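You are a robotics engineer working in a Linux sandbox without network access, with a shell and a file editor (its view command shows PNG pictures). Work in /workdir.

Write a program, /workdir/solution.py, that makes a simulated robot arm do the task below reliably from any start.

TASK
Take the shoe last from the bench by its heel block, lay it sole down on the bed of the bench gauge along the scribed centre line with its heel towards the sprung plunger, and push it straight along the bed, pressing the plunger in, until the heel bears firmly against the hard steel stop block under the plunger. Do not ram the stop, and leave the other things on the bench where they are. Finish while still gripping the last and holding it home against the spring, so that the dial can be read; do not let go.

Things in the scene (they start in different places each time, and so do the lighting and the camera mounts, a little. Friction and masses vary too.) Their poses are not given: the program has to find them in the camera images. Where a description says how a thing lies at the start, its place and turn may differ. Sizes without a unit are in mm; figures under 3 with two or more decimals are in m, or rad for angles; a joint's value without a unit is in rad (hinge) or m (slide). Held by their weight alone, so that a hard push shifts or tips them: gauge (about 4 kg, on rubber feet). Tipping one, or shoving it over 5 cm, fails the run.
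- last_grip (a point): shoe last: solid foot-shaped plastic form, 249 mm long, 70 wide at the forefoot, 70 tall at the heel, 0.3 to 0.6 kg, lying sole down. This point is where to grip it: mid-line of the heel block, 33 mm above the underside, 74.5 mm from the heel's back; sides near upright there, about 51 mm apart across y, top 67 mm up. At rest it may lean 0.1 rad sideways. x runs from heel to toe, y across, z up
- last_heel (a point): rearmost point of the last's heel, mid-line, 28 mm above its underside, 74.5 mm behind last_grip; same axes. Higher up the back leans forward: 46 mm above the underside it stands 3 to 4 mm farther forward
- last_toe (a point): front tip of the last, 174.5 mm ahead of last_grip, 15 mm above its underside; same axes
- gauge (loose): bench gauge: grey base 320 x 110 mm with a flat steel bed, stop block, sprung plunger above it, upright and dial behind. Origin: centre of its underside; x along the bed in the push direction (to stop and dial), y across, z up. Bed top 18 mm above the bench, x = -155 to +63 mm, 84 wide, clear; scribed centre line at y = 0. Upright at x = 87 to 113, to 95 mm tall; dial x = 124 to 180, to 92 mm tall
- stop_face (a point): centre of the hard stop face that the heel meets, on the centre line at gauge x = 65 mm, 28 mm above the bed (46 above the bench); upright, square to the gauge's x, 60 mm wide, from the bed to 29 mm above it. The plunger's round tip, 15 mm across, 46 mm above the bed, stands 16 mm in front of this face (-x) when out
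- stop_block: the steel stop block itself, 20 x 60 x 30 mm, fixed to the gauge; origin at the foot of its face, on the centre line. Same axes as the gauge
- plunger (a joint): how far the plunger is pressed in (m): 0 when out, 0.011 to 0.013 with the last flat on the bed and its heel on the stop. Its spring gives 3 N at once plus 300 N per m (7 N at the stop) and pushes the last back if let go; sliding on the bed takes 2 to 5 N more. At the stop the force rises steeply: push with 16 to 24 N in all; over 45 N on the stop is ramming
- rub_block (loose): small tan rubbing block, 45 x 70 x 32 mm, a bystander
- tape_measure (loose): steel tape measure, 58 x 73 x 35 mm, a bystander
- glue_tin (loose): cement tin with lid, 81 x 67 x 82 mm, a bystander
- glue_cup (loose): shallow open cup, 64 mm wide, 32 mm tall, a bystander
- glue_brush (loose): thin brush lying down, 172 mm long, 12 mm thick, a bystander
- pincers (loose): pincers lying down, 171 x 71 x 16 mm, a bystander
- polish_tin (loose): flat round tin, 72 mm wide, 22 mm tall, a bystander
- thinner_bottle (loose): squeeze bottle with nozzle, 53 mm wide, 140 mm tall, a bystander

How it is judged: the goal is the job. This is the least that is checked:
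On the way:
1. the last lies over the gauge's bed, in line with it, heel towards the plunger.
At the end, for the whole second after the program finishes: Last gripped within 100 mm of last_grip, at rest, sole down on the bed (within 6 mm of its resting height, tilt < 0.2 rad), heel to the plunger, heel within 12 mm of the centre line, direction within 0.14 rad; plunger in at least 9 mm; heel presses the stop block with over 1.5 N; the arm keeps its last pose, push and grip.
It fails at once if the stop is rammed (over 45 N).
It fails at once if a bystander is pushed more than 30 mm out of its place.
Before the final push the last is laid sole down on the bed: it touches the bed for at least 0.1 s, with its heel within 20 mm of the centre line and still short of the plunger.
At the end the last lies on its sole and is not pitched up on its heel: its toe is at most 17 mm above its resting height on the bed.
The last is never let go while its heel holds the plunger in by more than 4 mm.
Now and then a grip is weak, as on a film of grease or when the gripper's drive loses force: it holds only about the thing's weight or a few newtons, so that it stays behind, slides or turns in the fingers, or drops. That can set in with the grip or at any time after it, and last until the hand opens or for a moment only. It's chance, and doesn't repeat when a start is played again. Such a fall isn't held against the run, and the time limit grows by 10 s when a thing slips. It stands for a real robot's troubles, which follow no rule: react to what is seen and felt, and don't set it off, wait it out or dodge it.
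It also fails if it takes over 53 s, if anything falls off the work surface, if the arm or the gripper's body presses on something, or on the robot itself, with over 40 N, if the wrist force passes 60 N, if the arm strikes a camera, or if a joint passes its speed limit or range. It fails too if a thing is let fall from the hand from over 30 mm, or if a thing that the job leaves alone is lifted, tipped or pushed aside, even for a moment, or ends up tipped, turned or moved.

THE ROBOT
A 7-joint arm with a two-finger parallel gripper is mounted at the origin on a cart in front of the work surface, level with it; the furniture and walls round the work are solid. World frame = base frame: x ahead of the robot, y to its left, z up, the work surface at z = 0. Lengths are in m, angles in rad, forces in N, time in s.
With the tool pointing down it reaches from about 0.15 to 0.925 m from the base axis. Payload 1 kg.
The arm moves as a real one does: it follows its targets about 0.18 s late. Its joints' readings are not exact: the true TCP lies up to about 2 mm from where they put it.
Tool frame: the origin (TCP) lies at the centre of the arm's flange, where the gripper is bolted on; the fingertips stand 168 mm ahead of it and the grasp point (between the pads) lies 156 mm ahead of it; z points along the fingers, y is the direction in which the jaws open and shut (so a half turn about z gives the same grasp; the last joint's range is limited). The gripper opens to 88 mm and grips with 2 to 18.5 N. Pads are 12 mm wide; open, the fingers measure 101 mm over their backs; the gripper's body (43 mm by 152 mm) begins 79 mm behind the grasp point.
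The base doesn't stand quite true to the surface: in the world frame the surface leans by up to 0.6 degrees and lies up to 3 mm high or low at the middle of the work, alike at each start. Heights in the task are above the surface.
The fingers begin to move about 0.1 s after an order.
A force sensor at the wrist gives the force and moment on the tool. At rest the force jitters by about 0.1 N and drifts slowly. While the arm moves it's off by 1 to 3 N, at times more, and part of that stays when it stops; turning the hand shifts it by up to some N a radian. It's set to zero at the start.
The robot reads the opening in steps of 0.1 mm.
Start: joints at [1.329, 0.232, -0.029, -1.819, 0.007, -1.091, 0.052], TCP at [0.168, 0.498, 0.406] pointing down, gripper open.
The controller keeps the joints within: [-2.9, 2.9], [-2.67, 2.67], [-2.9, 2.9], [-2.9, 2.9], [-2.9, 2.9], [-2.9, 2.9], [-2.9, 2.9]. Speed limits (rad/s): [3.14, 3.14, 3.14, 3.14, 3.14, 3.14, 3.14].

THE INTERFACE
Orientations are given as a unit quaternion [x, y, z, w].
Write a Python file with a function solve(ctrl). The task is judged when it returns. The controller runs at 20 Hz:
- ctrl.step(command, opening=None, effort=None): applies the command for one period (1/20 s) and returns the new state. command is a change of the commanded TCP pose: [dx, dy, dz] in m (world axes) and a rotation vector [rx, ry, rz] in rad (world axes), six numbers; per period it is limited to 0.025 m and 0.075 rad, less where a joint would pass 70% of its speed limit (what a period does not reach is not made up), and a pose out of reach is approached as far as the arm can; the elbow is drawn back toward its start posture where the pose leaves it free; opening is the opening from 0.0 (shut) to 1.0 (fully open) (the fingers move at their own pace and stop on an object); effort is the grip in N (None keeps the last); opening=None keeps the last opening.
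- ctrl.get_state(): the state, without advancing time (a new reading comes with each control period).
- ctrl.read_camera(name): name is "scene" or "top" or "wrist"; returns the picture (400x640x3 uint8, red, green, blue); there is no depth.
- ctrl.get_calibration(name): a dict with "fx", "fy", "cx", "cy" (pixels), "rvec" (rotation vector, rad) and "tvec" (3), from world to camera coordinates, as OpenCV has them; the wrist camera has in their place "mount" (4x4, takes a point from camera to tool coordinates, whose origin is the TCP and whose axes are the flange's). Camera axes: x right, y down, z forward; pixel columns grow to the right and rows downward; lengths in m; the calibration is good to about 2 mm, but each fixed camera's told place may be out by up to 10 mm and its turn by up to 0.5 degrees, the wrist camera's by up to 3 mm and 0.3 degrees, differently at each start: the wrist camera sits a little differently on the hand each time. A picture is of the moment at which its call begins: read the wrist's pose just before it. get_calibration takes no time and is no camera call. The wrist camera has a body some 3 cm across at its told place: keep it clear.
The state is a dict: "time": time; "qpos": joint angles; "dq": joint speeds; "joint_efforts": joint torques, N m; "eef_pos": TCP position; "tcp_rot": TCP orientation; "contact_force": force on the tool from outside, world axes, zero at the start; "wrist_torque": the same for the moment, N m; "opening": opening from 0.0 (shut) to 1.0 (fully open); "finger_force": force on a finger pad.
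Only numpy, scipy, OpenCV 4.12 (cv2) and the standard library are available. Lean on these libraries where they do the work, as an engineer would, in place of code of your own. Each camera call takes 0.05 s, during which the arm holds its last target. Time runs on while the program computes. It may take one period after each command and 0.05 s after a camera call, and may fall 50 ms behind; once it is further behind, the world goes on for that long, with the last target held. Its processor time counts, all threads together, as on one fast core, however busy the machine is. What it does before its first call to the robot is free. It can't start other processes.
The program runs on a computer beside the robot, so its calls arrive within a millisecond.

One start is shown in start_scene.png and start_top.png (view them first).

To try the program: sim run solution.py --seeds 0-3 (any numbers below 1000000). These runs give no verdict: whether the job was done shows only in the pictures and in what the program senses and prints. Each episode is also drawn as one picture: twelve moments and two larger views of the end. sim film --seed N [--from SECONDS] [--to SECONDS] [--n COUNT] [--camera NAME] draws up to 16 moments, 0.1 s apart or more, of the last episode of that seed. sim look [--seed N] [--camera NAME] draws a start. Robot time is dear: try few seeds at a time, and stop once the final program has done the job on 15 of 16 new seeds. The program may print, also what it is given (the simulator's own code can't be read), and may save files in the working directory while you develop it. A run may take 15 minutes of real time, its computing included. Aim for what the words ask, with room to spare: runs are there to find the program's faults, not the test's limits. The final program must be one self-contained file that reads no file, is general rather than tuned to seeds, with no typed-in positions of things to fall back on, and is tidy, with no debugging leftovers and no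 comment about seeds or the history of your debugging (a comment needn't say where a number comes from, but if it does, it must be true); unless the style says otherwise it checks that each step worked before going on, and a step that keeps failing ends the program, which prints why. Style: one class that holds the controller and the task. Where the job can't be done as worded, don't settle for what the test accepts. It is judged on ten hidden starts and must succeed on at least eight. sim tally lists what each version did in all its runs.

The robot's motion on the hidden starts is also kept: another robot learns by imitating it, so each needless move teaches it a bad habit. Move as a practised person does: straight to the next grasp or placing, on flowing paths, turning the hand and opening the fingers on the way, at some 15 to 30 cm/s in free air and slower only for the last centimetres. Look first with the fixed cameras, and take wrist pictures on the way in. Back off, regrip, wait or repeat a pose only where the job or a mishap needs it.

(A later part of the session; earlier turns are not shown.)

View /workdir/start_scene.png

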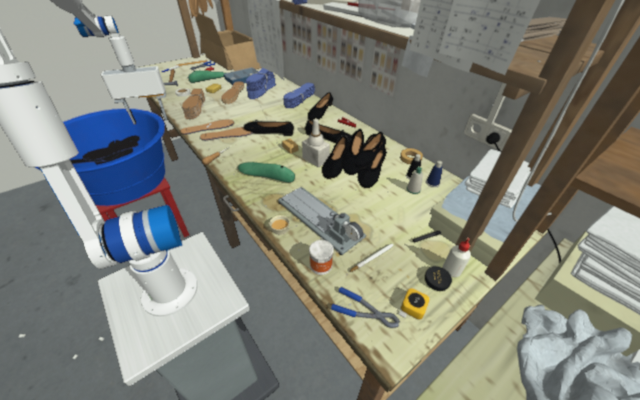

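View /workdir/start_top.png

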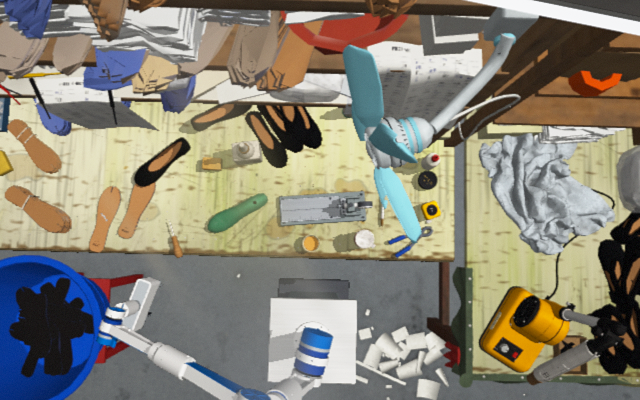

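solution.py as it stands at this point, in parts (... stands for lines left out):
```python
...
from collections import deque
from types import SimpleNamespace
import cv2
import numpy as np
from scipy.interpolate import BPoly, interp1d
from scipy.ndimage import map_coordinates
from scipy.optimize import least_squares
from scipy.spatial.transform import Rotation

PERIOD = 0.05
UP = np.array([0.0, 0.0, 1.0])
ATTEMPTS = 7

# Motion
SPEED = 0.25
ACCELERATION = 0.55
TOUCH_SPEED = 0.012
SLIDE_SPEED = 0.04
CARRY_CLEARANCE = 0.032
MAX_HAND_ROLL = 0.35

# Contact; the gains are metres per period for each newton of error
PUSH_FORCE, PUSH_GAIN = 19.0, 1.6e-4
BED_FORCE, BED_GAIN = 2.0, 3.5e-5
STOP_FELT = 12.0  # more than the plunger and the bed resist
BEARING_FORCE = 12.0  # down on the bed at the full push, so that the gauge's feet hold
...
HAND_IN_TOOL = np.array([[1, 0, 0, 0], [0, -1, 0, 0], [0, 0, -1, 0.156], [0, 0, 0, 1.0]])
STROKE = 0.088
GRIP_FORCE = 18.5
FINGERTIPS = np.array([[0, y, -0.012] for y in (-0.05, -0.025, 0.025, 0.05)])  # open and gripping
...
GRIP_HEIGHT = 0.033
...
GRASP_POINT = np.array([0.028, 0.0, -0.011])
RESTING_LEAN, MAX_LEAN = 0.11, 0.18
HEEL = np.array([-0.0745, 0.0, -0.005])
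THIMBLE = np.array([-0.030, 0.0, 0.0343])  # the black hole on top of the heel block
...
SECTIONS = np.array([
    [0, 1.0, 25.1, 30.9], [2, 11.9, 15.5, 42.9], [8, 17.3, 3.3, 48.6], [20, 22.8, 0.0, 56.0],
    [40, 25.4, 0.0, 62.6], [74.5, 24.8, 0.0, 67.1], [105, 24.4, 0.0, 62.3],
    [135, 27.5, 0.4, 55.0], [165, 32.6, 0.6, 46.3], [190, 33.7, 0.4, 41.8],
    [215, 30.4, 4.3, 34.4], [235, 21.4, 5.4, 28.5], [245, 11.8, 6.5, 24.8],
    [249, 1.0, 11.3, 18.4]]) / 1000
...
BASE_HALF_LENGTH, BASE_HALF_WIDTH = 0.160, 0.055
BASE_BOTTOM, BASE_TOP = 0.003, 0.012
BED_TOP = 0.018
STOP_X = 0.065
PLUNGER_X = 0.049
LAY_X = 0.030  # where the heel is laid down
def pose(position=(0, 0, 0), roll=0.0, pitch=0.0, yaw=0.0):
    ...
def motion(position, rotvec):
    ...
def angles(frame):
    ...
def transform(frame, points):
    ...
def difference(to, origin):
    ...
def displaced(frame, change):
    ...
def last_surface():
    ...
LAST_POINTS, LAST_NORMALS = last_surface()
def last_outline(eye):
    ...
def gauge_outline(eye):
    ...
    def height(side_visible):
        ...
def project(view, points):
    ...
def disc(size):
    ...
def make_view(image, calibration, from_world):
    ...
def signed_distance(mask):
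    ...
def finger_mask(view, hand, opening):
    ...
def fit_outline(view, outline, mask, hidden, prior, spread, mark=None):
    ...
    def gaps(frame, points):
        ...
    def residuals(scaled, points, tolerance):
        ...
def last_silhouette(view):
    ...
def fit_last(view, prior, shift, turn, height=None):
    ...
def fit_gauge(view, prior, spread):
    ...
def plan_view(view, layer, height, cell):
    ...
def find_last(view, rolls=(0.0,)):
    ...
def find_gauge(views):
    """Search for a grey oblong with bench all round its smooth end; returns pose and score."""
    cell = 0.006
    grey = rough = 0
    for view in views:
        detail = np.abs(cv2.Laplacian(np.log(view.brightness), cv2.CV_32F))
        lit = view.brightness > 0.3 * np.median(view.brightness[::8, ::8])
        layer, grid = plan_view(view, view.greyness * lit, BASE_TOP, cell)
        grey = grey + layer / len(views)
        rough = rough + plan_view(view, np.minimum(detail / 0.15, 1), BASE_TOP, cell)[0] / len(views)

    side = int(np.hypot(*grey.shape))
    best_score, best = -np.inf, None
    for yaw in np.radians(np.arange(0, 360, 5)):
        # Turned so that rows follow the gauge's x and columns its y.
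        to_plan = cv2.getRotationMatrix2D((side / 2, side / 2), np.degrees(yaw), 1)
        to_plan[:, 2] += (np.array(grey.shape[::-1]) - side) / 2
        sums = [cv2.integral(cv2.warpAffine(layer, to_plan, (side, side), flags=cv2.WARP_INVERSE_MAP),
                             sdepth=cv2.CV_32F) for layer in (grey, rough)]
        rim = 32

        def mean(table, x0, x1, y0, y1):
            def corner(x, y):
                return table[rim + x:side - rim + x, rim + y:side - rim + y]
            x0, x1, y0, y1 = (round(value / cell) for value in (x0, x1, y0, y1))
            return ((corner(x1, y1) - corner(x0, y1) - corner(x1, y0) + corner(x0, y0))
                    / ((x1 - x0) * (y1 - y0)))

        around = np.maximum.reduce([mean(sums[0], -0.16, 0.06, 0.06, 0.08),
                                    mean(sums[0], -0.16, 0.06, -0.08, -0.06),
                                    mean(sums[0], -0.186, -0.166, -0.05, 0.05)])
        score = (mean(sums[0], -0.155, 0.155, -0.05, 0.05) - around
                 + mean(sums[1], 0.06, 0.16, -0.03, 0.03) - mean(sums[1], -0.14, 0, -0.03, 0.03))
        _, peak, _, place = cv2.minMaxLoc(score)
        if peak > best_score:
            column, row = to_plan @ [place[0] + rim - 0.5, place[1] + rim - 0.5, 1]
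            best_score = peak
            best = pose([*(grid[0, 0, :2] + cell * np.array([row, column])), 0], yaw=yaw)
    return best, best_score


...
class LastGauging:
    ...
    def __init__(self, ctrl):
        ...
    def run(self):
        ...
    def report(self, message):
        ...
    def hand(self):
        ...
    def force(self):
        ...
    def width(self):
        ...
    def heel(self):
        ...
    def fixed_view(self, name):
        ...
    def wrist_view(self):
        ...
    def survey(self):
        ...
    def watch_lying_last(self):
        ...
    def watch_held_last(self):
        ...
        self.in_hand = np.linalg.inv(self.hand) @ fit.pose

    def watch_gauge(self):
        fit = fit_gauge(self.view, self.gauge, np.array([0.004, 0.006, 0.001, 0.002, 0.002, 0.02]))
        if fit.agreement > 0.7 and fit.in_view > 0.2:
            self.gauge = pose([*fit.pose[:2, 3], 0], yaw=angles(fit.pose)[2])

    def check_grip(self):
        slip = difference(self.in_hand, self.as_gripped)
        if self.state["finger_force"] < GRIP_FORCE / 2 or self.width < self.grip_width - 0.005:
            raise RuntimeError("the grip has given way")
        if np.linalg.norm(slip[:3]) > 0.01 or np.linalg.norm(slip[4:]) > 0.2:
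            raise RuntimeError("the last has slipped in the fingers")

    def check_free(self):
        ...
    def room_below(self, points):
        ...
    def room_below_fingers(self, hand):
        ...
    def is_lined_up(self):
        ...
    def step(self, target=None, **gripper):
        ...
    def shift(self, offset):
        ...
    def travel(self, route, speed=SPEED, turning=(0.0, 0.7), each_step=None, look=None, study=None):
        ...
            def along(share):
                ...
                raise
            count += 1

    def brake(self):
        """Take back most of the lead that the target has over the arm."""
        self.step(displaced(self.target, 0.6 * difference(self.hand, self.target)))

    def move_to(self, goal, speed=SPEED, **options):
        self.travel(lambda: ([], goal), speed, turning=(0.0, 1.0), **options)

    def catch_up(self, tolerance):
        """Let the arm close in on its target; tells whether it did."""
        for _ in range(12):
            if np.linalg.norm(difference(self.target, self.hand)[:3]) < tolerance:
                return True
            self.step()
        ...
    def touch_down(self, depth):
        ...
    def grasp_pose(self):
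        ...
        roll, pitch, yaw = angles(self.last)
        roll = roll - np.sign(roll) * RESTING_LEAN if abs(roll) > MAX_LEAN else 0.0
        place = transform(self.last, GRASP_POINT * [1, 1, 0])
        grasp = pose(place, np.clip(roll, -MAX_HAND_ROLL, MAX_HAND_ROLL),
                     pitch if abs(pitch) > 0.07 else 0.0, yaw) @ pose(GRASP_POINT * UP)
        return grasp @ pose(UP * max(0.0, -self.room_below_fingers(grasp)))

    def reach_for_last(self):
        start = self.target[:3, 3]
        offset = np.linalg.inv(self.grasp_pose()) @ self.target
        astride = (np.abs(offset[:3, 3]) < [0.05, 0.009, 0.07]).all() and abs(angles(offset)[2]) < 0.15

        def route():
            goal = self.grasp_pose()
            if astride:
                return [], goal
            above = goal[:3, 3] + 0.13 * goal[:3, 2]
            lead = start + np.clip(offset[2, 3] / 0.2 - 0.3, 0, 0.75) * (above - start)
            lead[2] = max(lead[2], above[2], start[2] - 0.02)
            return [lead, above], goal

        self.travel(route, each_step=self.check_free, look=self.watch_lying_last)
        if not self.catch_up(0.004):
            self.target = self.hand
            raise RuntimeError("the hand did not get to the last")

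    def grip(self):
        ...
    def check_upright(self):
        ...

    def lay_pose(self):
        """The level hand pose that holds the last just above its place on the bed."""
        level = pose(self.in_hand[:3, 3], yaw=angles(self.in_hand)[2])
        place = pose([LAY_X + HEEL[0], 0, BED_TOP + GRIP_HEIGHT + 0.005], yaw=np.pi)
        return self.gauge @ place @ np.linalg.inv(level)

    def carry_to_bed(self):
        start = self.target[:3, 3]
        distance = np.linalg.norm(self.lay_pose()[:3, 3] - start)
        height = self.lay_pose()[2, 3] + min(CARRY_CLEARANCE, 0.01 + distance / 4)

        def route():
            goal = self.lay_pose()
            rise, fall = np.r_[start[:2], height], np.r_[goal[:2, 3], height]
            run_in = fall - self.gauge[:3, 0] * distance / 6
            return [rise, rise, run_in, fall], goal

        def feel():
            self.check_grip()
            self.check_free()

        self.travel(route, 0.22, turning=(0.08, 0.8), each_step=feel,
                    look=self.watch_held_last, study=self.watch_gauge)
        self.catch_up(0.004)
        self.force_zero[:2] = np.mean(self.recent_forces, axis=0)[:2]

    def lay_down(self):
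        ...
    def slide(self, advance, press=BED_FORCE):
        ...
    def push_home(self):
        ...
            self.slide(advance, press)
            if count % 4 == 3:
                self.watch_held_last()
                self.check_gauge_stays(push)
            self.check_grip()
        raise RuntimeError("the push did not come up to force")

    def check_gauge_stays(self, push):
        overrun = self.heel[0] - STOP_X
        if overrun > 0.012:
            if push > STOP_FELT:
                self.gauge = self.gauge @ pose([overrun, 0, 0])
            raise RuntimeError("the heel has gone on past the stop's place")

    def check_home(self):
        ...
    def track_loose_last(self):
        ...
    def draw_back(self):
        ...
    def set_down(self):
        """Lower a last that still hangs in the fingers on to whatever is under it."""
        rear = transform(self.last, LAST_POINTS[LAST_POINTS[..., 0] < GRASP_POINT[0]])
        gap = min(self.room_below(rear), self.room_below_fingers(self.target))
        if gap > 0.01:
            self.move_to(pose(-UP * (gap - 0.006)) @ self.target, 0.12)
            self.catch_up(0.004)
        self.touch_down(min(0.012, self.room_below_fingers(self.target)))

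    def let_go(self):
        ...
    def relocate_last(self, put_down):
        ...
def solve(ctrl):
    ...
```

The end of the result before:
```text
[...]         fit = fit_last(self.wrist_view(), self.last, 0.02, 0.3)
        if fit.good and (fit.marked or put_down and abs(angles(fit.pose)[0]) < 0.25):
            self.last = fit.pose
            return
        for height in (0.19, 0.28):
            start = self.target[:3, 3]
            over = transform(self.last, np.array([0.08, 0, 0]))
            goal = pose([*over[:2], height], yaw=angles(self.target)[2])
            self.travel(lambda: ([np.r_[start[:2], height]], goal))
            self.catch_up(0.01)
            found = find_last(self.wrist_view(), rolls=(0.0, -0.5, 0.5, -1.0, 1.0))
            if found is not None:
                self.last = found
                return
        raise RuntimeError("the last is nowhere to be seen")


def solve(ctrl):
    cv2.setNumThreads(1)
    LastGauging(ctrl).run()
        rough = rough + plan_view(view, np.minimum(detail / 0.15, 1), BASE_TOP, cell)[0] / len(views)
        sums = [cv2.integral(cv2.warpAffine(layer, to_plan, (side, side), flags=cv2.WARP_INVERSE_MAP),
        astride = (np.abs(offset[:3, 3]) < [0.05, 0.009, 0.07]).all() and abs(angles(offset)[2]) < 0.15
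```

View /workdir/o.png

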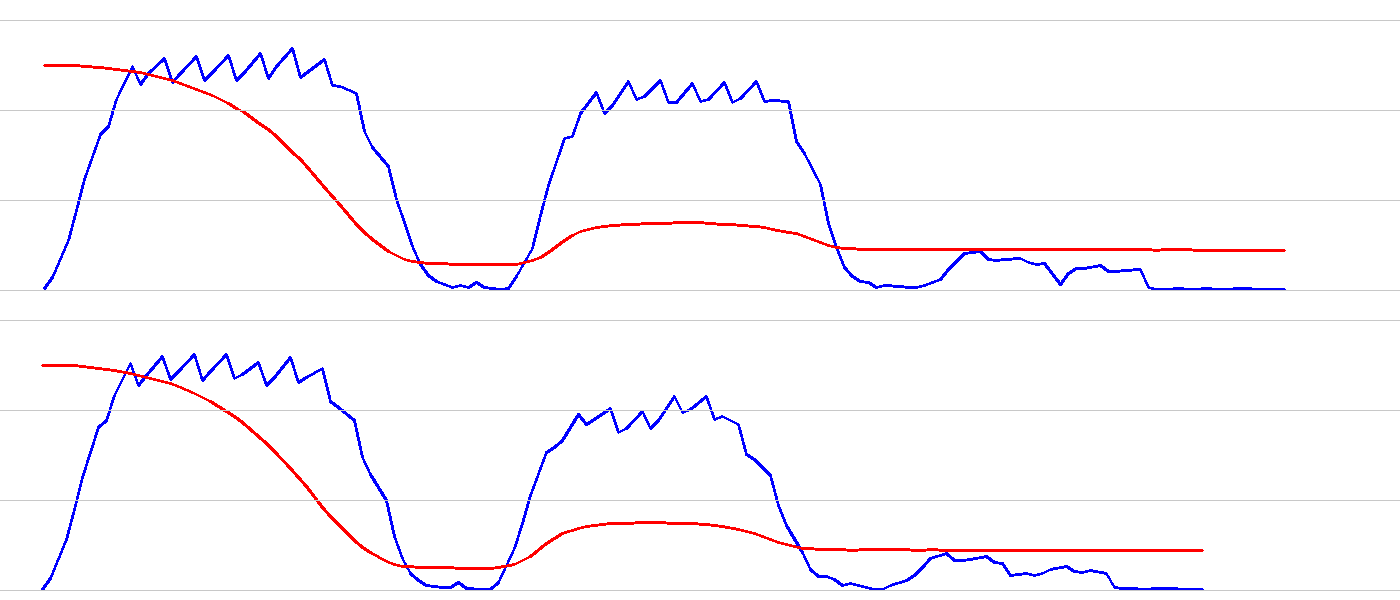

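```bash
cd /workdir; python3 - <<'E'
s=open('solution.py').read()
def rep(a,b):
    global s
    assert s.count(a)==1,a
    s=s.replace(a,b)
rep('''    def move_to(self, goal, speed=SPEED, **options):
        self.travel(lambda: ([], goal), speed, turning=(0.0, 1.0), **options)

''','')
rep('''            self.move_to(pose(-UP * (gap - 0.006)) @ self.target, 0.12)
''','''            lowered = pose(-UP * (gap - 0.006)) @ self.target
            self.travel(lambda: ([], lowered), speed=0.12)
''')
rep("self.travel(route, 0.22, turning","self.travel(route, CARRY_SPEED, turning")
rep("SPEED = 0.25\n","SPEED = 0.25\nCARRY_SPEED = 0.22\n")
rep('''        astride = (np.abs(offset[:3, 3]) < [0.05, 0.009, 0.07]).all() and abs(angles(offset)[2]) < 0.15
''','''        astride = ((np.abs(offset[:3, 3]) < [0.05, 0.009, 0.07]).all()
                   and abs(angles(offset)[2]) < 0.15)
''')
rep('''        detail = np.abs(cv2.Laplacian(np.log(view.brightness), cv2.CV_32F))
''','''        detail = np.minimum(np.abs(cv2.Laplacian(np.log(view.brightness), cv2.CV_32F)) / 0.15, 1)
''')
rep("plan_view(view, np.minimum(detail / 0.15, 1), BASE_TOP","plan_view(view, detail, BASE_TOP")
rep('''        sums = [cv2.integral(cv2.warpAffine(layer, to_plan, (side, side), flags=cv2.WARP_INVERSE_MAP),
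                             sdepth=cv2.CV_32F) for layer in (grey, rough)]
        rim = 32

        def mean(table, x0, x1, y0, y1):
            def corner(x, y):
                return table[rim + x:side - rim + x, rim + y:side - rim + y]
            x0, x1, y0, y1 = (round(value / cell) for value in (x0, x1, y0, y1))
            return ((corner(x1, y1) - corner(x0, y1) - corner(x1, y0) + corner(x0, y0))
                    / ((x1 - x0) * (y1 - y0)))

''','''        turned = [cv2.warpAffine(layer, to_plan, (side, side), flags=cv2.WARP_INVERSE_MAP)
                  for layer in (grey, rough)]
        sums = [cv2.integral(layer, sdepth=cv2.CV_32F) for layer in turned]
''')
rep('''    side = int(np.hypot(*grey.shape))
''','''    side, rim = int(np.hypot(*grey.shape)), 32

    def mean(table, *box):
        """Mean over a box (x0, x1, y0, y1) round every cell, from an integral image."""
        def corner(x, y):
            return table[rim + x:side - rim + x, rim + y:side - rim + y]
        x0, x1, y0, y1 = (round(value / cell) for value in box)
        return ((corner(x1, y1) - corner(x0, y1) - corner(x1, y0) + corner(x0, y0))
                / ((x1 - x0) * (y1 - y0)))

''')
rep('''    def check_gauge_stays(self, push):
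''','''    def check_gauge_stays(self, push):
        """Raise, and revise the gauge's place, if the heel is taking it along."""
''')
rep('''    def check_grip(self):
''','''    def check_grip(self):
        """Raise if the fingers have lost force or closed further, or the last has shifted."""
''')
rep('''    def reach_for_last(self):
''','''    def reach_for_last(self):
        """Curve down on to the last, or go straight if the open fingers are astride it."""
''')
rep('''    def carry_to_bed(self):
''','''    def carry_to_bed(self):
        """One low arc from where the last lies to just above the bed."""
''')
open('solution.py','w').write(s)
E
sed -n 1,300p solution.py; sim run solution.py --seeds 100-107 | grep -v drawn
```

```text
"""Lay a shoe last on a bench gauge and hold it home against the stop.

Poses are 4x4 matrices in the world frame. The "hand" frame sits between the pads with the
last's axes (x heel to toe, z up), so in a square grip the two frames are parallel.
"""
from collections import deque
from types import SimpleNamespace

import cv2
import numpy as np
from scipy.interpolate import BPoly, interp1d
from scipy.ndimage import map_coordinates
from scipy.optimize import least_squares
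from scipy.spatial.transform import Rotation

PERIOD = 0.05
UP = np.array([0.0, 0.0, 1.0])
ATTEMPTS = 7

# Motion
SPEED = 0.25
CARRY_SPEED = 0.22
ACCELERATION = 0.55
TOUCH_SPEED = 0.012
SLIDE_SPEED = 0.04
CARRY_CLEARANCE = 0.032
MAX_HAND_ROLL = 0.35

# Contact; the gains are metres per period for each newton of error
PUSH_FORCE, PUSH_GAIN = 19.0, 1.6e-4
BED_FORCE, BED_GAIN = 2.0, 3.5e-5
STOP_FELT = 13.0  # more than the plunger and the bed resist
BEARING_FORCE = 12.0  # down on the bed at the full push, so that the gauge's feet hold

# Gripper
HAND_IN_TOOL = np.array([[1, 0, 0, 0], [0, -1, 0, 0], [0, 0, -1, 0.156], [0, 0, 0, 1.0]])
STROKE = 0.088
GRIP_FORCE = 18.5
FINGERTIPS = np.array([[0, y, -0.012] for y in (-0.05, -0.025, 0.025, 0.05)])  # open and gripping

# Last, with its origin at the grip point
GRIP_HEIGHT = 0.033
# The pads resist turning too little to carry the last level at its origin, so they take it at
# the front of the heel block, nearer its centre of mass, and deep, clear of the fingertips.
GRASP_POINT = np.array([0.028, 0.0, -0.011])
MAX_LEAN = 0.17
HEEL = np.array([-0.0745, 0.0, -0.005])
THIMBLE = np.array([-0.030, 0.0, 0.0343])  # the black hole on top of the heel block
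# Sections fitted to wrist pictures: distance from the heel, half width, underside, top (mm)
SECTIONS = np.array([
    [0, 1.0, 25.1, 30.9], [2, 11.0, 15.5, 42.5], [8, 15.8, 3.0, 47.9],
    [20, 21.7, 0.1, 56.1], [40, 24.4, 0.6, 63.8], [58, 25.2, 0.7, 67.9],
    [74.5, 24.1, 0.5, 68.0], [90, 23.9, 0.7, 65.9], [105, 24.4, 1.2, 62.6],
    [120, 24.8, 1.6, 59.2], [135, 27.0, 1.7, 55.2], [150, 29.8, 1.9, 50.6],
    [165, 32.1, 2.1, 46.0], [178, 32.6, 2.3, 43.6], [190, 33.4, 2.1, 41.3],
    [203, 32.3, 3.0, 37.4], [215, 29.1, 4.3, 34.4], [226, 26.5, 4.7, 31.5],
    [235, 20.3, 5.4, 28.6], [245, 11.6, 6.7, 23.9], [249, 1.3, 11.3, 16.4]]) / 1000

# Gauge, with its origin at the centre of its underside
BASE_HALF_LENGTH, BASE_HALF_WIDTH = 0.160, 0.055
BASE_BOTTOM, BASE_TOP = 0.003, 0.012
BED_TOP = 0.018
STOP_X = 0.065
PLUNGER_X = 0.049
LAY_X = 0.030  # where the heel is laid down


# ---------------------------------------------------------------- geometry

def pose(position=(0, 0, 0), roll=0.0, pitch=0.0, yaw=0.0):
    matrix = np.eye(4)
    matrix[:3, :3] = Rotation.from_euler("xyz", [roll, pitch, yaw]).as_matrix()
    matrix[:3, 3] = position
    return matrix


def motion(position, rotvec):
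    matrix = np.eye(4)
    matrix[:3, :3] = cv2.Rodrigues(np.asarray(rotvec, float))[0]
    matrix[:3, 3] = np.ravel(position)
    return matrix


def angles(frame):
    """Roll, pitch and yaw of a pose."""
    return Rotation.from_matrix(frame[:3, :3]).as_euler("xyz")


def transform(frame, points):
    return points @ frame[:3, :3].T + frame[:3, 3]


def difference(to, origin):
    """Shift and rotation vector, in world axes, that take one pose to another."""
    turn = Rotation.from_matrix(to[:3, :3] @ origin[:3, :3].T).as_rotvec()
    return np.r_[to[:3, 3] - origin[:3, 3], turn]


def displaced(frame, change):
    result = motion(frame[:3, 3] + change[:3], change[3:])
    result[:3, :3] = result[:3, :3] @ frame[:3, :3]
    return result


def last_surface():
    """Rings of points on the last, and their normals."""
    count = len(SECTIONS)
    rings = interp1d(np.arange(count), SECTIONS, axis=0)(np.linspace(0, count - 1, 2 * count - 1))
    x, half_width, bottom, top = rings.T[:, :, None]
    around = np.linspace(0, 2 * np.pi, 32, endpoint=False)
    cos, sin = np.cos(around), np.sin(around)
    points = np.stack(np.broadcast_arrays(
        x + HEEL[0], half_width * cos * (1 - 0.096 * sin),
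        (top + bottom) / 2 + (top - bottom) / 2 * sin - GRIP_HEIGHT), axis=-1)
    normals = np.cross(np.roll(points, -1, 1) - np.roll(points, 1, 1), np.gradient(points, axis=0))
    return points, normals / np.linalg.norm(normals, axis=2, keepdims=True)


LAST_POINTS, LAST_NORMALS = last_surface()


def last_outline(eye):
    """Points of the last that form its outline when seen from `eye` (both in its own frame)."""
    facing = (LAST_NORMALS * (LAST_POINTS - eye)).sum(2).ravel()
    index = np.arange(facing.size).reshape(LAST_POINTS.shape[:2])
    a = np.r_[index.ravel(), index[:-1].ravel()]
    b = np.r_[np.roll(index, -1, 1).ravel(), index[1:].ravel()]
    grazing = facing[a] * facing[b] < 0
    a, b = a[grazing], b[grazing]
    share = (facing[a] / (facing[a] - facing[b]))[:, None]
    points = LAST_POINTS.reshape(-1, 3)
    return points[a] * (1 - share) + points[b] * share


def gauge_outline(eye):
    """Points on the sides and the open end of the gauge's base, as seen from `eye`."""
    def height(side_visible):
        return BASE_BOTTOM if side_visible else BASE_TOP
    points = [(x, side * BASE_HALF_WIDTH, height(side * eye[1] > BASE_HALF_WIDTH))
              for side in (-1, 1) for x in np.linspace(-0.135, 0.085, 45)]
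    points += [(-BASE_HALF_LENGTH, y, height(eye[0] < -BASE_HALF_LENGTH))
               for y in np.linspace(-0.048, 0.048, 33)]
    return np.array(points)


# ---------------------------------------------------------------- vision

def project(view, points):
    seen = transform(view.from_world, points)
    return seen[..., :2] / np.maximum(seen[..., 2:], 0.01) * view.focal + view.centre


def disc(size):
    return cv2.getStructuringElement(cv2.MORPH_ELLIPSE, (size, size))


def make_view(image, calibration, from_world):
    """A picture's camera and its colour layers, which hardly depend on light or shade."""
    red, green, blue = cv2.split(cv2.GaussianBlur(image.astype(np.float32), (3, 3), 0.6))
    brightness = red + green + blue + 20
    blueness = (blue - (red + green) / 2) / brightness
    sample = blueness[::8, ::8]
    bench = np.median(np.r_[sample[sample < -0.04], -0.08])
    return SimpleNamespace(
        from_world=from_world, focal=np.array([calibration["fx"], calibration["fy"]]),
        centre=np.array([calibration["cx"], calibration["cy"]]), brightness=brightness,
        green=(((green - red) / brightness > 0.075) & (green > blue)).astype(np.uint8),
        greyness=np.clip((blueness - np.float32(bench)) / 0.1, 0, 1),
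        hidden=np.zeros(brightness.shape, np.uint8))


def signed_distance(mask):
    """Pixels to the mask's edge, negative inside."""
    return (cv2.distanceTransform(1 - mask, cv2.DIST_L2, 5)
            - cv2.distanceTransform(mask, cv2.DIST_L2, 5) + mask - 0.5)


def finger_mask(view, hand, opening):
    """The part of a wrist picture that the fingers may cover."""
    gap = opening * STROKE / 2
    mask = np.zeros(view.green.shape, np.uint8)
    for side in (-1, 1):
        blade = [(x * width, side * (gap + y), z) for x in (-1, 1)
                 for width, z, thickness in ((0.007, -0.013, 0.007), (0.014, 0.055, 0.016))
                 for y in (0, thickness)]
        carriage = [(x * 0.014, side * (gap + y), z)
                    for x in (-1, 1) for y in (0, 0.07) for z in (0.065, 0.08)]
        for corners in (blade, carriage):
            pixels = project(view, transform(hand, np.array(corners)))
            hull = cv2.convexHull(pixels.astype(np.int32))
            cv2.fillConvexPoly(mask, hull, 1)
            cv2.polylines(mask, [hull], True, 1, 20)
    return mask


def fit_outline(view, outline, mask, hidden, prior, spread, mark=None):
    """Pose whose outline lies on the mask's edge, and the shares in view and in agreement.

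    `spread` is the uncertainty of `prior` (shifts, then turns, in its own axes); `mark` is an
    optional pair of a model point and the pixel at which it is seen.
    """
    distance = signed_distance(mask)
    size = np.array(mask.shape[::-1])

    def gaps(frame, points):
        pixels = project(view, transform(frame, points))
        return map_coordinates(distance, pixels.T[::-1], float, order=1, mode="nearest")

    def residuals(scaled, points, tolerance):
        frame = prior @ motion(*np.split(scaled * spread, 2))
        errors = gaps(frame, points)
        errors = np.sign(errors) * tolerance * np.sqrt(np.log1p((errors / tolerance) ** 2))
        if mark is not None:
            errors = np.r_[errors, 2 * (project(view, transform(frame, mark[0])) - mark[1])]
        return np.r_[errors / 2, scaled]

    frame, scaled = prior, np.zeros(6)
    for tolerance in (8.0, 2.0, 1.0):
        points = outline(np.linalg.inv(view.from_world @ frame)[:3, 3])
        pixels = project(view, transform(frame, points))
        column, row = np.clip(pixels, 0, size - 1).astype(int).T
        usable = ((pixels > 4) & (pixels < size - 5)).all(1) & (hidden[row, column] == 0)
        if usable.sum() < 15 or not mask.any():
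            return SimpleNamespace(pose=prior, in_view=0.0, agreement=0.0, error=np.inf)
        points = points[usable]
        scaled = least_squares(residuals, scaled, args=(points, tolerance),
                               ftol=1e-2, max_nfev=8).x
        frame = prior @ motion(*np.split(scaled * spread, 2))
    errors = np.abs(gaps(frame, points))
    return SimpleNamespace(pose=frame, in_view=usable.mean(), agreement=np.mean(errors < 2.5),
                           error=np.minimum(errors, 10).mean())


def last_silhouette(view):
    """Mask of the green in a picture with its holes filled, and the thimble's pixel if seen."""
    contours = cv2.findContours(view.green, cv2.RETR_EXTERNAL, cv2.CHAIN_APPROX_SIMPLE)[0]
    mask = np.zeros_like(view.green)
    cv2.drawContours(mask, [c for c in contours if cv2.contourArea(c) > 200], -1, 1, -1)
    dark = view.brightness < 0.65 * cv2.mean(view.brightness, view.green)[0]
    holes = mask & (1 - view.green) & dark
    count, _, stats, centres = cv2.connectedComponentsWithStats(holes)
    best = 1 + np.argmax(stats[1:, cv2.CC_STAT_AREA]) if count > 1 else 0
    return mask, centres[best] if best and stats[best, cv2.CC_STAT_AREA] > 25 else None


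def fit_last(view, prior, shift, turn, height=None):
    """Fit the last near `prior`, give or take `shift` (or `height`, upwards) and `turn`.

    The outline says less about roll, so that is held closer unless the thimble shows.
    """
    mask, thimble = last_silhouette(view)
    mark = None if thimble is None else (THIMBLE, thimble)
    spread = np.array([shift, shift, height or shift, turn if mark else turn / 4, turn, turn])
    fit = fit_outline(view, last_outline, mask, view.hidden, prior, spread, mark)
    fit.marked = mark is not None
    fit.good = fit.agreement > 0.7 and fit.in_view > 0.2
    return fit


def fit_gauge(view, prior, spread):
    """Fit the edge between the grey base and the yellow bench."""
    mask = cv2.morphologyEx((view.greyness > 0.5).astype(np.uint8), cv2.MORPH_OPEN, disc(3))
    mask = cv2.morphologyEx(mask | view.green, cv2.MORPH_CLOSE, disc(3))
    hidden = view.hidden | cv2.dilate(cv2.erode(view.green, disc(3)), np.ones((17, 17), np.uint8))
    return fit_outline(view, gauge_outline, mask, hidden, prior, spread)


def plan_view(view, layer, height, cell):
    """A layer of a picture redrawn on the level plane in reach; rows follow x, columns y."""
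    x, y = np.meshgrid(np.arange(0.15, 0.93, cell), np.arange(-0.8, 0.8, cell), indexing="ij")
    grid = np.dstack([x, y, np.full_like(x, height)])
    pixels = project(view, grid).astype(np.float32)
    return cv2.remap(layer.astype(np.float32), pixels, None, cv2.INTER_LINEAR), grid


def find_last(view, rolls=(0.0,)):
    """Fit the last to each green patch of its size, both ways round; the best pose, or None."""
    green, grid = plan_view(view, view.green, GRIP_HEIGHT, 0.004)
    _, labels, stats, _ = cv2.connectedComponentsWithStats((green > 0.5).astype(np.uint8))
    areas = stats[:, cv2.CC_STAT_AREA] * 0.004 ** 2
    fits = []
    for label in np.flatnonzero((areas > 0.006) & (areas < 0.028)):
        points = grid[labels == label]
        centre = points.mean(0)
        axis = np.linalg.svd(points - centre, full_matrices=False)[2][0]
        if not 0.15 < np.ptp(points @ axis) < 0.34:
            continue
        for toe in (axis, -axis):
            for roll in rolls:
                guess = pose(centre - 0.055 * toe, roll, yaw=np.arctan2(toe[1], toe[0]))
                fits.append(fit_last(view, guess, 0.03, 0.3, height=0.005))
    best = min((fit for fit in fits if fit.good), key=lambda fit: fit.error, default=None)
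    return best and best.pose


def find_gauge(views):
    """Search for a grey oblong with bench all round its smooth end; returns pose and score."""
    cell = 0.006
    grey = rough = 0
    for view in views:
seed 100: ran (9.24 s, 0.09 s of it while the program computed)
  peaks (forces smoothed over 0.04 s; joint_speed as a share of its limit): {'wrist_N': 23.09, 'joint_speed': 0.43}
  printed:
    7.9 s: home: pushing with 19.1 N, heel 1.1 mm off the centre line
seed 101: ran (8.75 s, 0.15 s of it while the program computed)
  peaks (forces smoothed over 0.04 s; joint_speed as a share of its limit): {'wrist_N': 22.1, 'joint_speed': 0.35}
  printed:
    7.4 s: home: pushing with 18.4 N, heel 1.7 mm off the centre line
seed 102: ran (9.31 s, 0.06 s of it while the program computed)
  peaks (forces smoothed over 0.04 s; joint_speed as a share of its limit): {'wrist_N': 24.65, 'joint_speed': 0.3}
  printed:
    8.0 s: home: pushing with 19.4 N, heel 1.7 mm off the centre line
seed 103: ran (9.33 s, 0.08 s of it while the program computed)
  peaks (forces smoothed over 0.04 s; joint_speed as a share of its limit): {'wrist_N': 24.01, 'joint_speed': 0.32}
  printed:
    8.0 s: home: pushing with 19.5 N, heel 0.3 mm off the centre line
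seed 104: ran (9.42 s, 0.07 s of it while the program computed)
  peaks (forces smoothed over 0.04 s; joint_speed as a share of its limit): {'wrist_N': 22.81, 'joint_speed': 0.23}
  printed:
    8.1 s: home: pushing with 19.0 N, heel 1.0 mm off the centre line
seed 105: ran (9.37 s, 0.07 s of it while the program computed)
  peaks (forces smoothed over 0.04 s; joint_speed as a share of its limit): {'wrist_N': 24.92, 'joint_speed': 0.28}
  printed:
    8.0 s: home: pushing with 19.5 N, heel 1.0 mm off the centre line
seed 106: ran (9.07 s, 0.07 s of it while the program computed)
  peaks (forces smoothed over 0.04 s; joint_speed as a share of its limit): {'wrist_N': 22.16, 'joint_speed': 0.4}
  printed:
    7.7 s: home: pushing with 18.4 N, heel 1.5 mm off the centre line
seed 107: ran (9.62 s, 0.27 s of it while the program computed)
  peaks (forces smoothed over 0.04 s; joint_speed as a share of its limit): {'wrist_N': 26.05, 'joint_speed': 0.49}
  printed:
    8.3 s: home: pushing with 18.5 N, heel 1.6 mm off the centre line
8 run
```

```bash
cd /workdir; sim run solution.py --seeds 108-115 | grep -v "drawn\|printed:"; python3 - <<'E'
import cv2,glob,numpy as np
ims=[]
for s in range(100,116):
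    im=cv2.imread(sorted(glob.glob('pics/film_*_%d.png'%s))[-1])
    a=cv2.resize(im[40:200,80:260],(270,240));b=cv2.resize(im[490:650,980:1160],(270,240));c=cv2.resize(im[820:980,820:1060],(360,240))
    r=np.hstack([a,b,c]);cv2.putText(r,str(s),(5,20),0,.7,(0,0,255),2);ims.append(r)
cv2.imwrite('o.png',np.hstack([np.vstack(ims[:8]),np.vstack(ims[8:])]))
E
```

View /workdir/o.png

```text
seed 108: ran (9.95 s)
  peaks (forces smoothed over 0.04 s; joint_speed as a share of its limit): {'wrist_N': 25.71, 'joint_speed': 0.44}
    8.6 s: home: pushing with 18.7 N, heel 0.8 mm off the centre line
seed 109: ran (9.11 s, 0.11 s of it while the program computed)
  peaks (forces smoothed over 0.04 s; joint_speed as a share of its limit): {'wrist_N': 24.39, 'joint_speed': 0.27}
    7.8 s: home: pushing with 19.4 N, heel 1.6 mm off the centre line
seed 110: ran (8.69 s, 0.09 s of it while the program computed)
  peaks (forces smoothed over 0.04 s; joint_speed as a share of its limit): {'wrist_N': 23.1, 'joint_speed': 0.36}
    7.3 s: home: pushing with 19.2 N, heel 1.3 mm off the centre line
seed 111: ran (9.33 s, 0.18 s of it while the program computed)
  peaks (forces smoothed over 0.04 s; joint_speed as a share of its limit): {'wrist_N': 23.25, 'joint_speed': 0.41}
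    8.0 s: home: pushing with 18.9 N, heel 1.8 mm off the centre line
seed 112: ran (9.17 s, 0.07 s of it while the program computed)
  peaks (forces smoothed over 0.04 s; joint_speed as a share of its limit): {'wrist_N': 24.33, 'joint_speed': 0.28}
    7.8 s: home: pushing with 19.0 N, heel 2.1 mm off the centre line
seed 113: ran (9.09 s, 0.14 s of it while the program computed)
  peaks (forces smoothed over 0.04 s; joint_speed as a share of its limit): {'wrist_N': 23.3, 'joint_speed': 0.29}
    7.7 s: home: pushing with 19.4 N, heel 0.5 mm off the centre line
seed 114: ran (8.97 s, 0.07 s of it while the program computed)
  peaks (forces smoothed over 0.04 s; joint_speed as a share of its limit): {'wrist_N': 22.52, 'joint_speed': 0.29}
    7.6 s: home: pushing with 19.0 N, heel 0.7 mm off the centre line
seed 115: ran (9.08 s, 0.08 s of it while the program computed)
  peaks (forces smoothed over 0.04 s; joint_speed as a share of its limit): {'wrist_N': 22.94, 'joint_speed': 0.38}
    7.7 s: home: pushing with 19.2 N, heel 1.6 mm off the centre line
8 run
```

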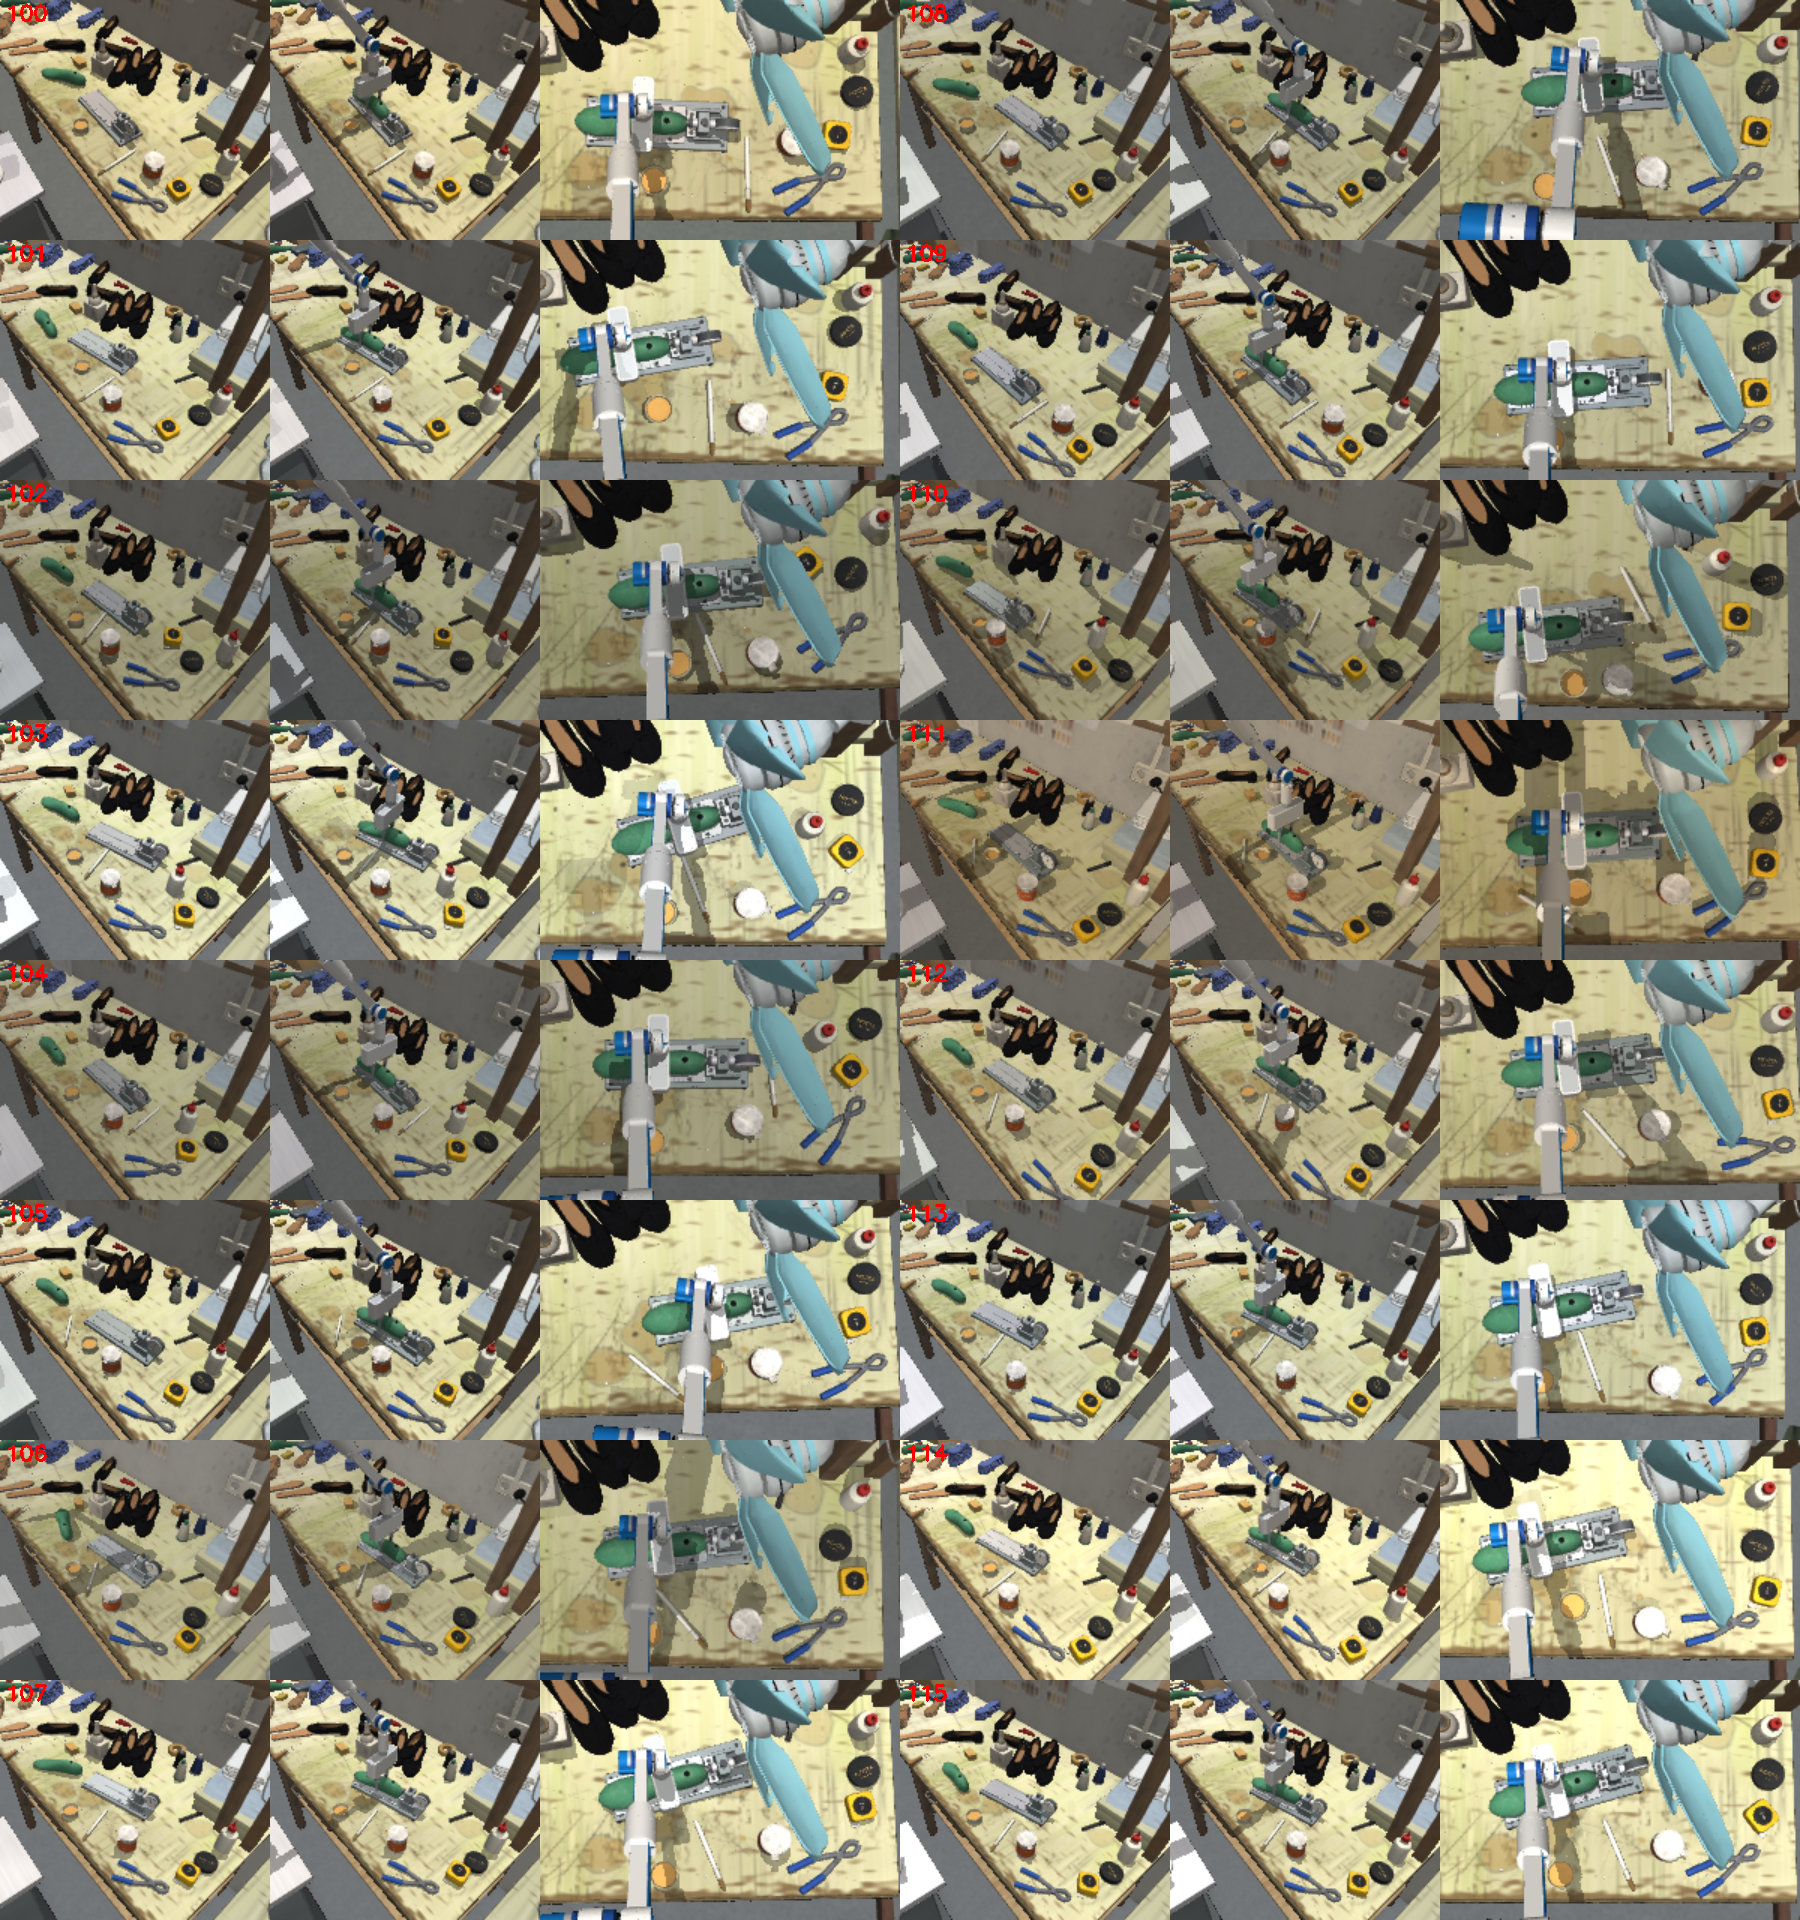

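```bash
cd /workdir; cat > dev/stub.py <<'E'
import sys;sys.path.insert(0,'.')
from solution import *
class C:
    def __init__(s):s.T=pose([.5,.25,.07],yaw=1.57)@np.linalg.inv(HAND_IN_TOOL);s.t=0
    def get_calibration(s,n):return {}
    def get_state(s):
        z=(s.T@HAND_IN_TOOL)[2,3];return dict(time=s.t,eef_pos=s.T[:3,3],tcp_rot=Rotation.from_matrix(s.T[:3,:3]).as_quat(),contact_force=UP*(-4+6000*max(0,.0225-z)),opening=.58,finger_force=18.5)
    def step(s,c,**k):s.T=displaced(s.T,c);s.t+=.05;return s.get_state()
t=LastGauging(C());t.gauge=pose([.55,-.1,0],yaw=-1.57);t.in_hand=pose(-GRASP_POINT);t.last=t.hand@t.in_hand;t.set_down();print(t.hand[:3,3],t.force,t.state['time'])
E
python3 dev/stub.py; awk 'length>100' solution.py; grep -n -i "seed\|debug\|open(\|move_to" solution.py; sim tally | tail -8
```

```text
[0.5    0.25   0.0219] [-0.  -0.  -0.4] 1.1000000000000003
version 8, dev/exp4.py: 1 runs, on seeds 3; peak wrist force 11 N, highest fall 0 mm, largest shift of a thing to be left alone 0 mm
version 9, dev/exp4.py: 1 runs, on seeds 3; peak wrist force 12 N, highest fall 0 mm, largest shift of a thing to be left alone 0 mm
version 10, dev/exp4.py: 2 runs, on seeds 1,3; peak wrist force 12 N, highest fall 0 mm, largest shift of a thing to be left alone 0 mm
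version 11, dev/fault.py: 3 runs, on seeds 7-8; peak wrist force 23 N, highest fall 0 mm, largest shift of a thing to be left alone 25 mm
version 12, dev/toss.py: 2 runs, on seeds 9-10; peak wrist force 50 N, highest fall 543 mm, largest shift of a thing to be left alone 0 mm
version 13, dev/toss.py: 1 runs, on seeds 10; peak wrist force 24 N, highest fall 12 mm, largest shift of a thing to be left alone 0 mm
version 14, dev/wrap.py: 11 runs, on seeds 0-3,11-15; peak wrist force 25 N, highest fall 0 mm, largest shift of a thing to be left alone 0 mm
version 15, solution.py as it stands: 16 runs, on seeds 100-115; peak wrist force 26 N, highest fall 0 mm, largest shift of a thing to be left alone 0 mm
```

```bash
cd /workdir; sim tally | head -9
```

```text
versions 1-3: 11 runs
version 4, dev/exp2.py: 1 runs, on seeds 1; peak wrist force 6 N, highest fall 0 mm, largest shift of a thing to be left alone 0 mm
version 5, dev/wrap.py: 3 runs, on seeds 0-2; peak wrist force 21 N, highest fall 0 mm, largest shift of a thing to be left alone 0 mm
version 6, dev/exp3.py: 1 runs, on seeds 0; peak wrist force 13 N, highest fall 0 mm, largest shift of a thing to be left alone 0 mm
version 7, dev/wrap.py: 12 runs, on seeds 0-8; peak wrist force 24 N, highest fall 0 mm, largest shift of a thing to be left alone 0 mm
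version 8, dev/exp4.py: 1 runs, on seeds 3; peak wrist force 11 N, highest fall 0 mm, largest shift of a thing to be left alone 0 mm
version 9, dev/exp4.py: 1 runs, on seeds 3; peak wrist force 12 N, highest fall 0 mm, largest shift of a thing to be left alone 0 mm
version 10, dev/exp4.py: 2 runs, on seeds 1,3; peak wrist force 12 N, highest fall 0 mm, largest shift of a thing to be left alone 0 mm
version 11, dev/fault.py: 3 runs, on seeds 7-8; peak wrist force 23 N, highest fall 0 mm, largest shift of a thing to be left alone 25 mm
```

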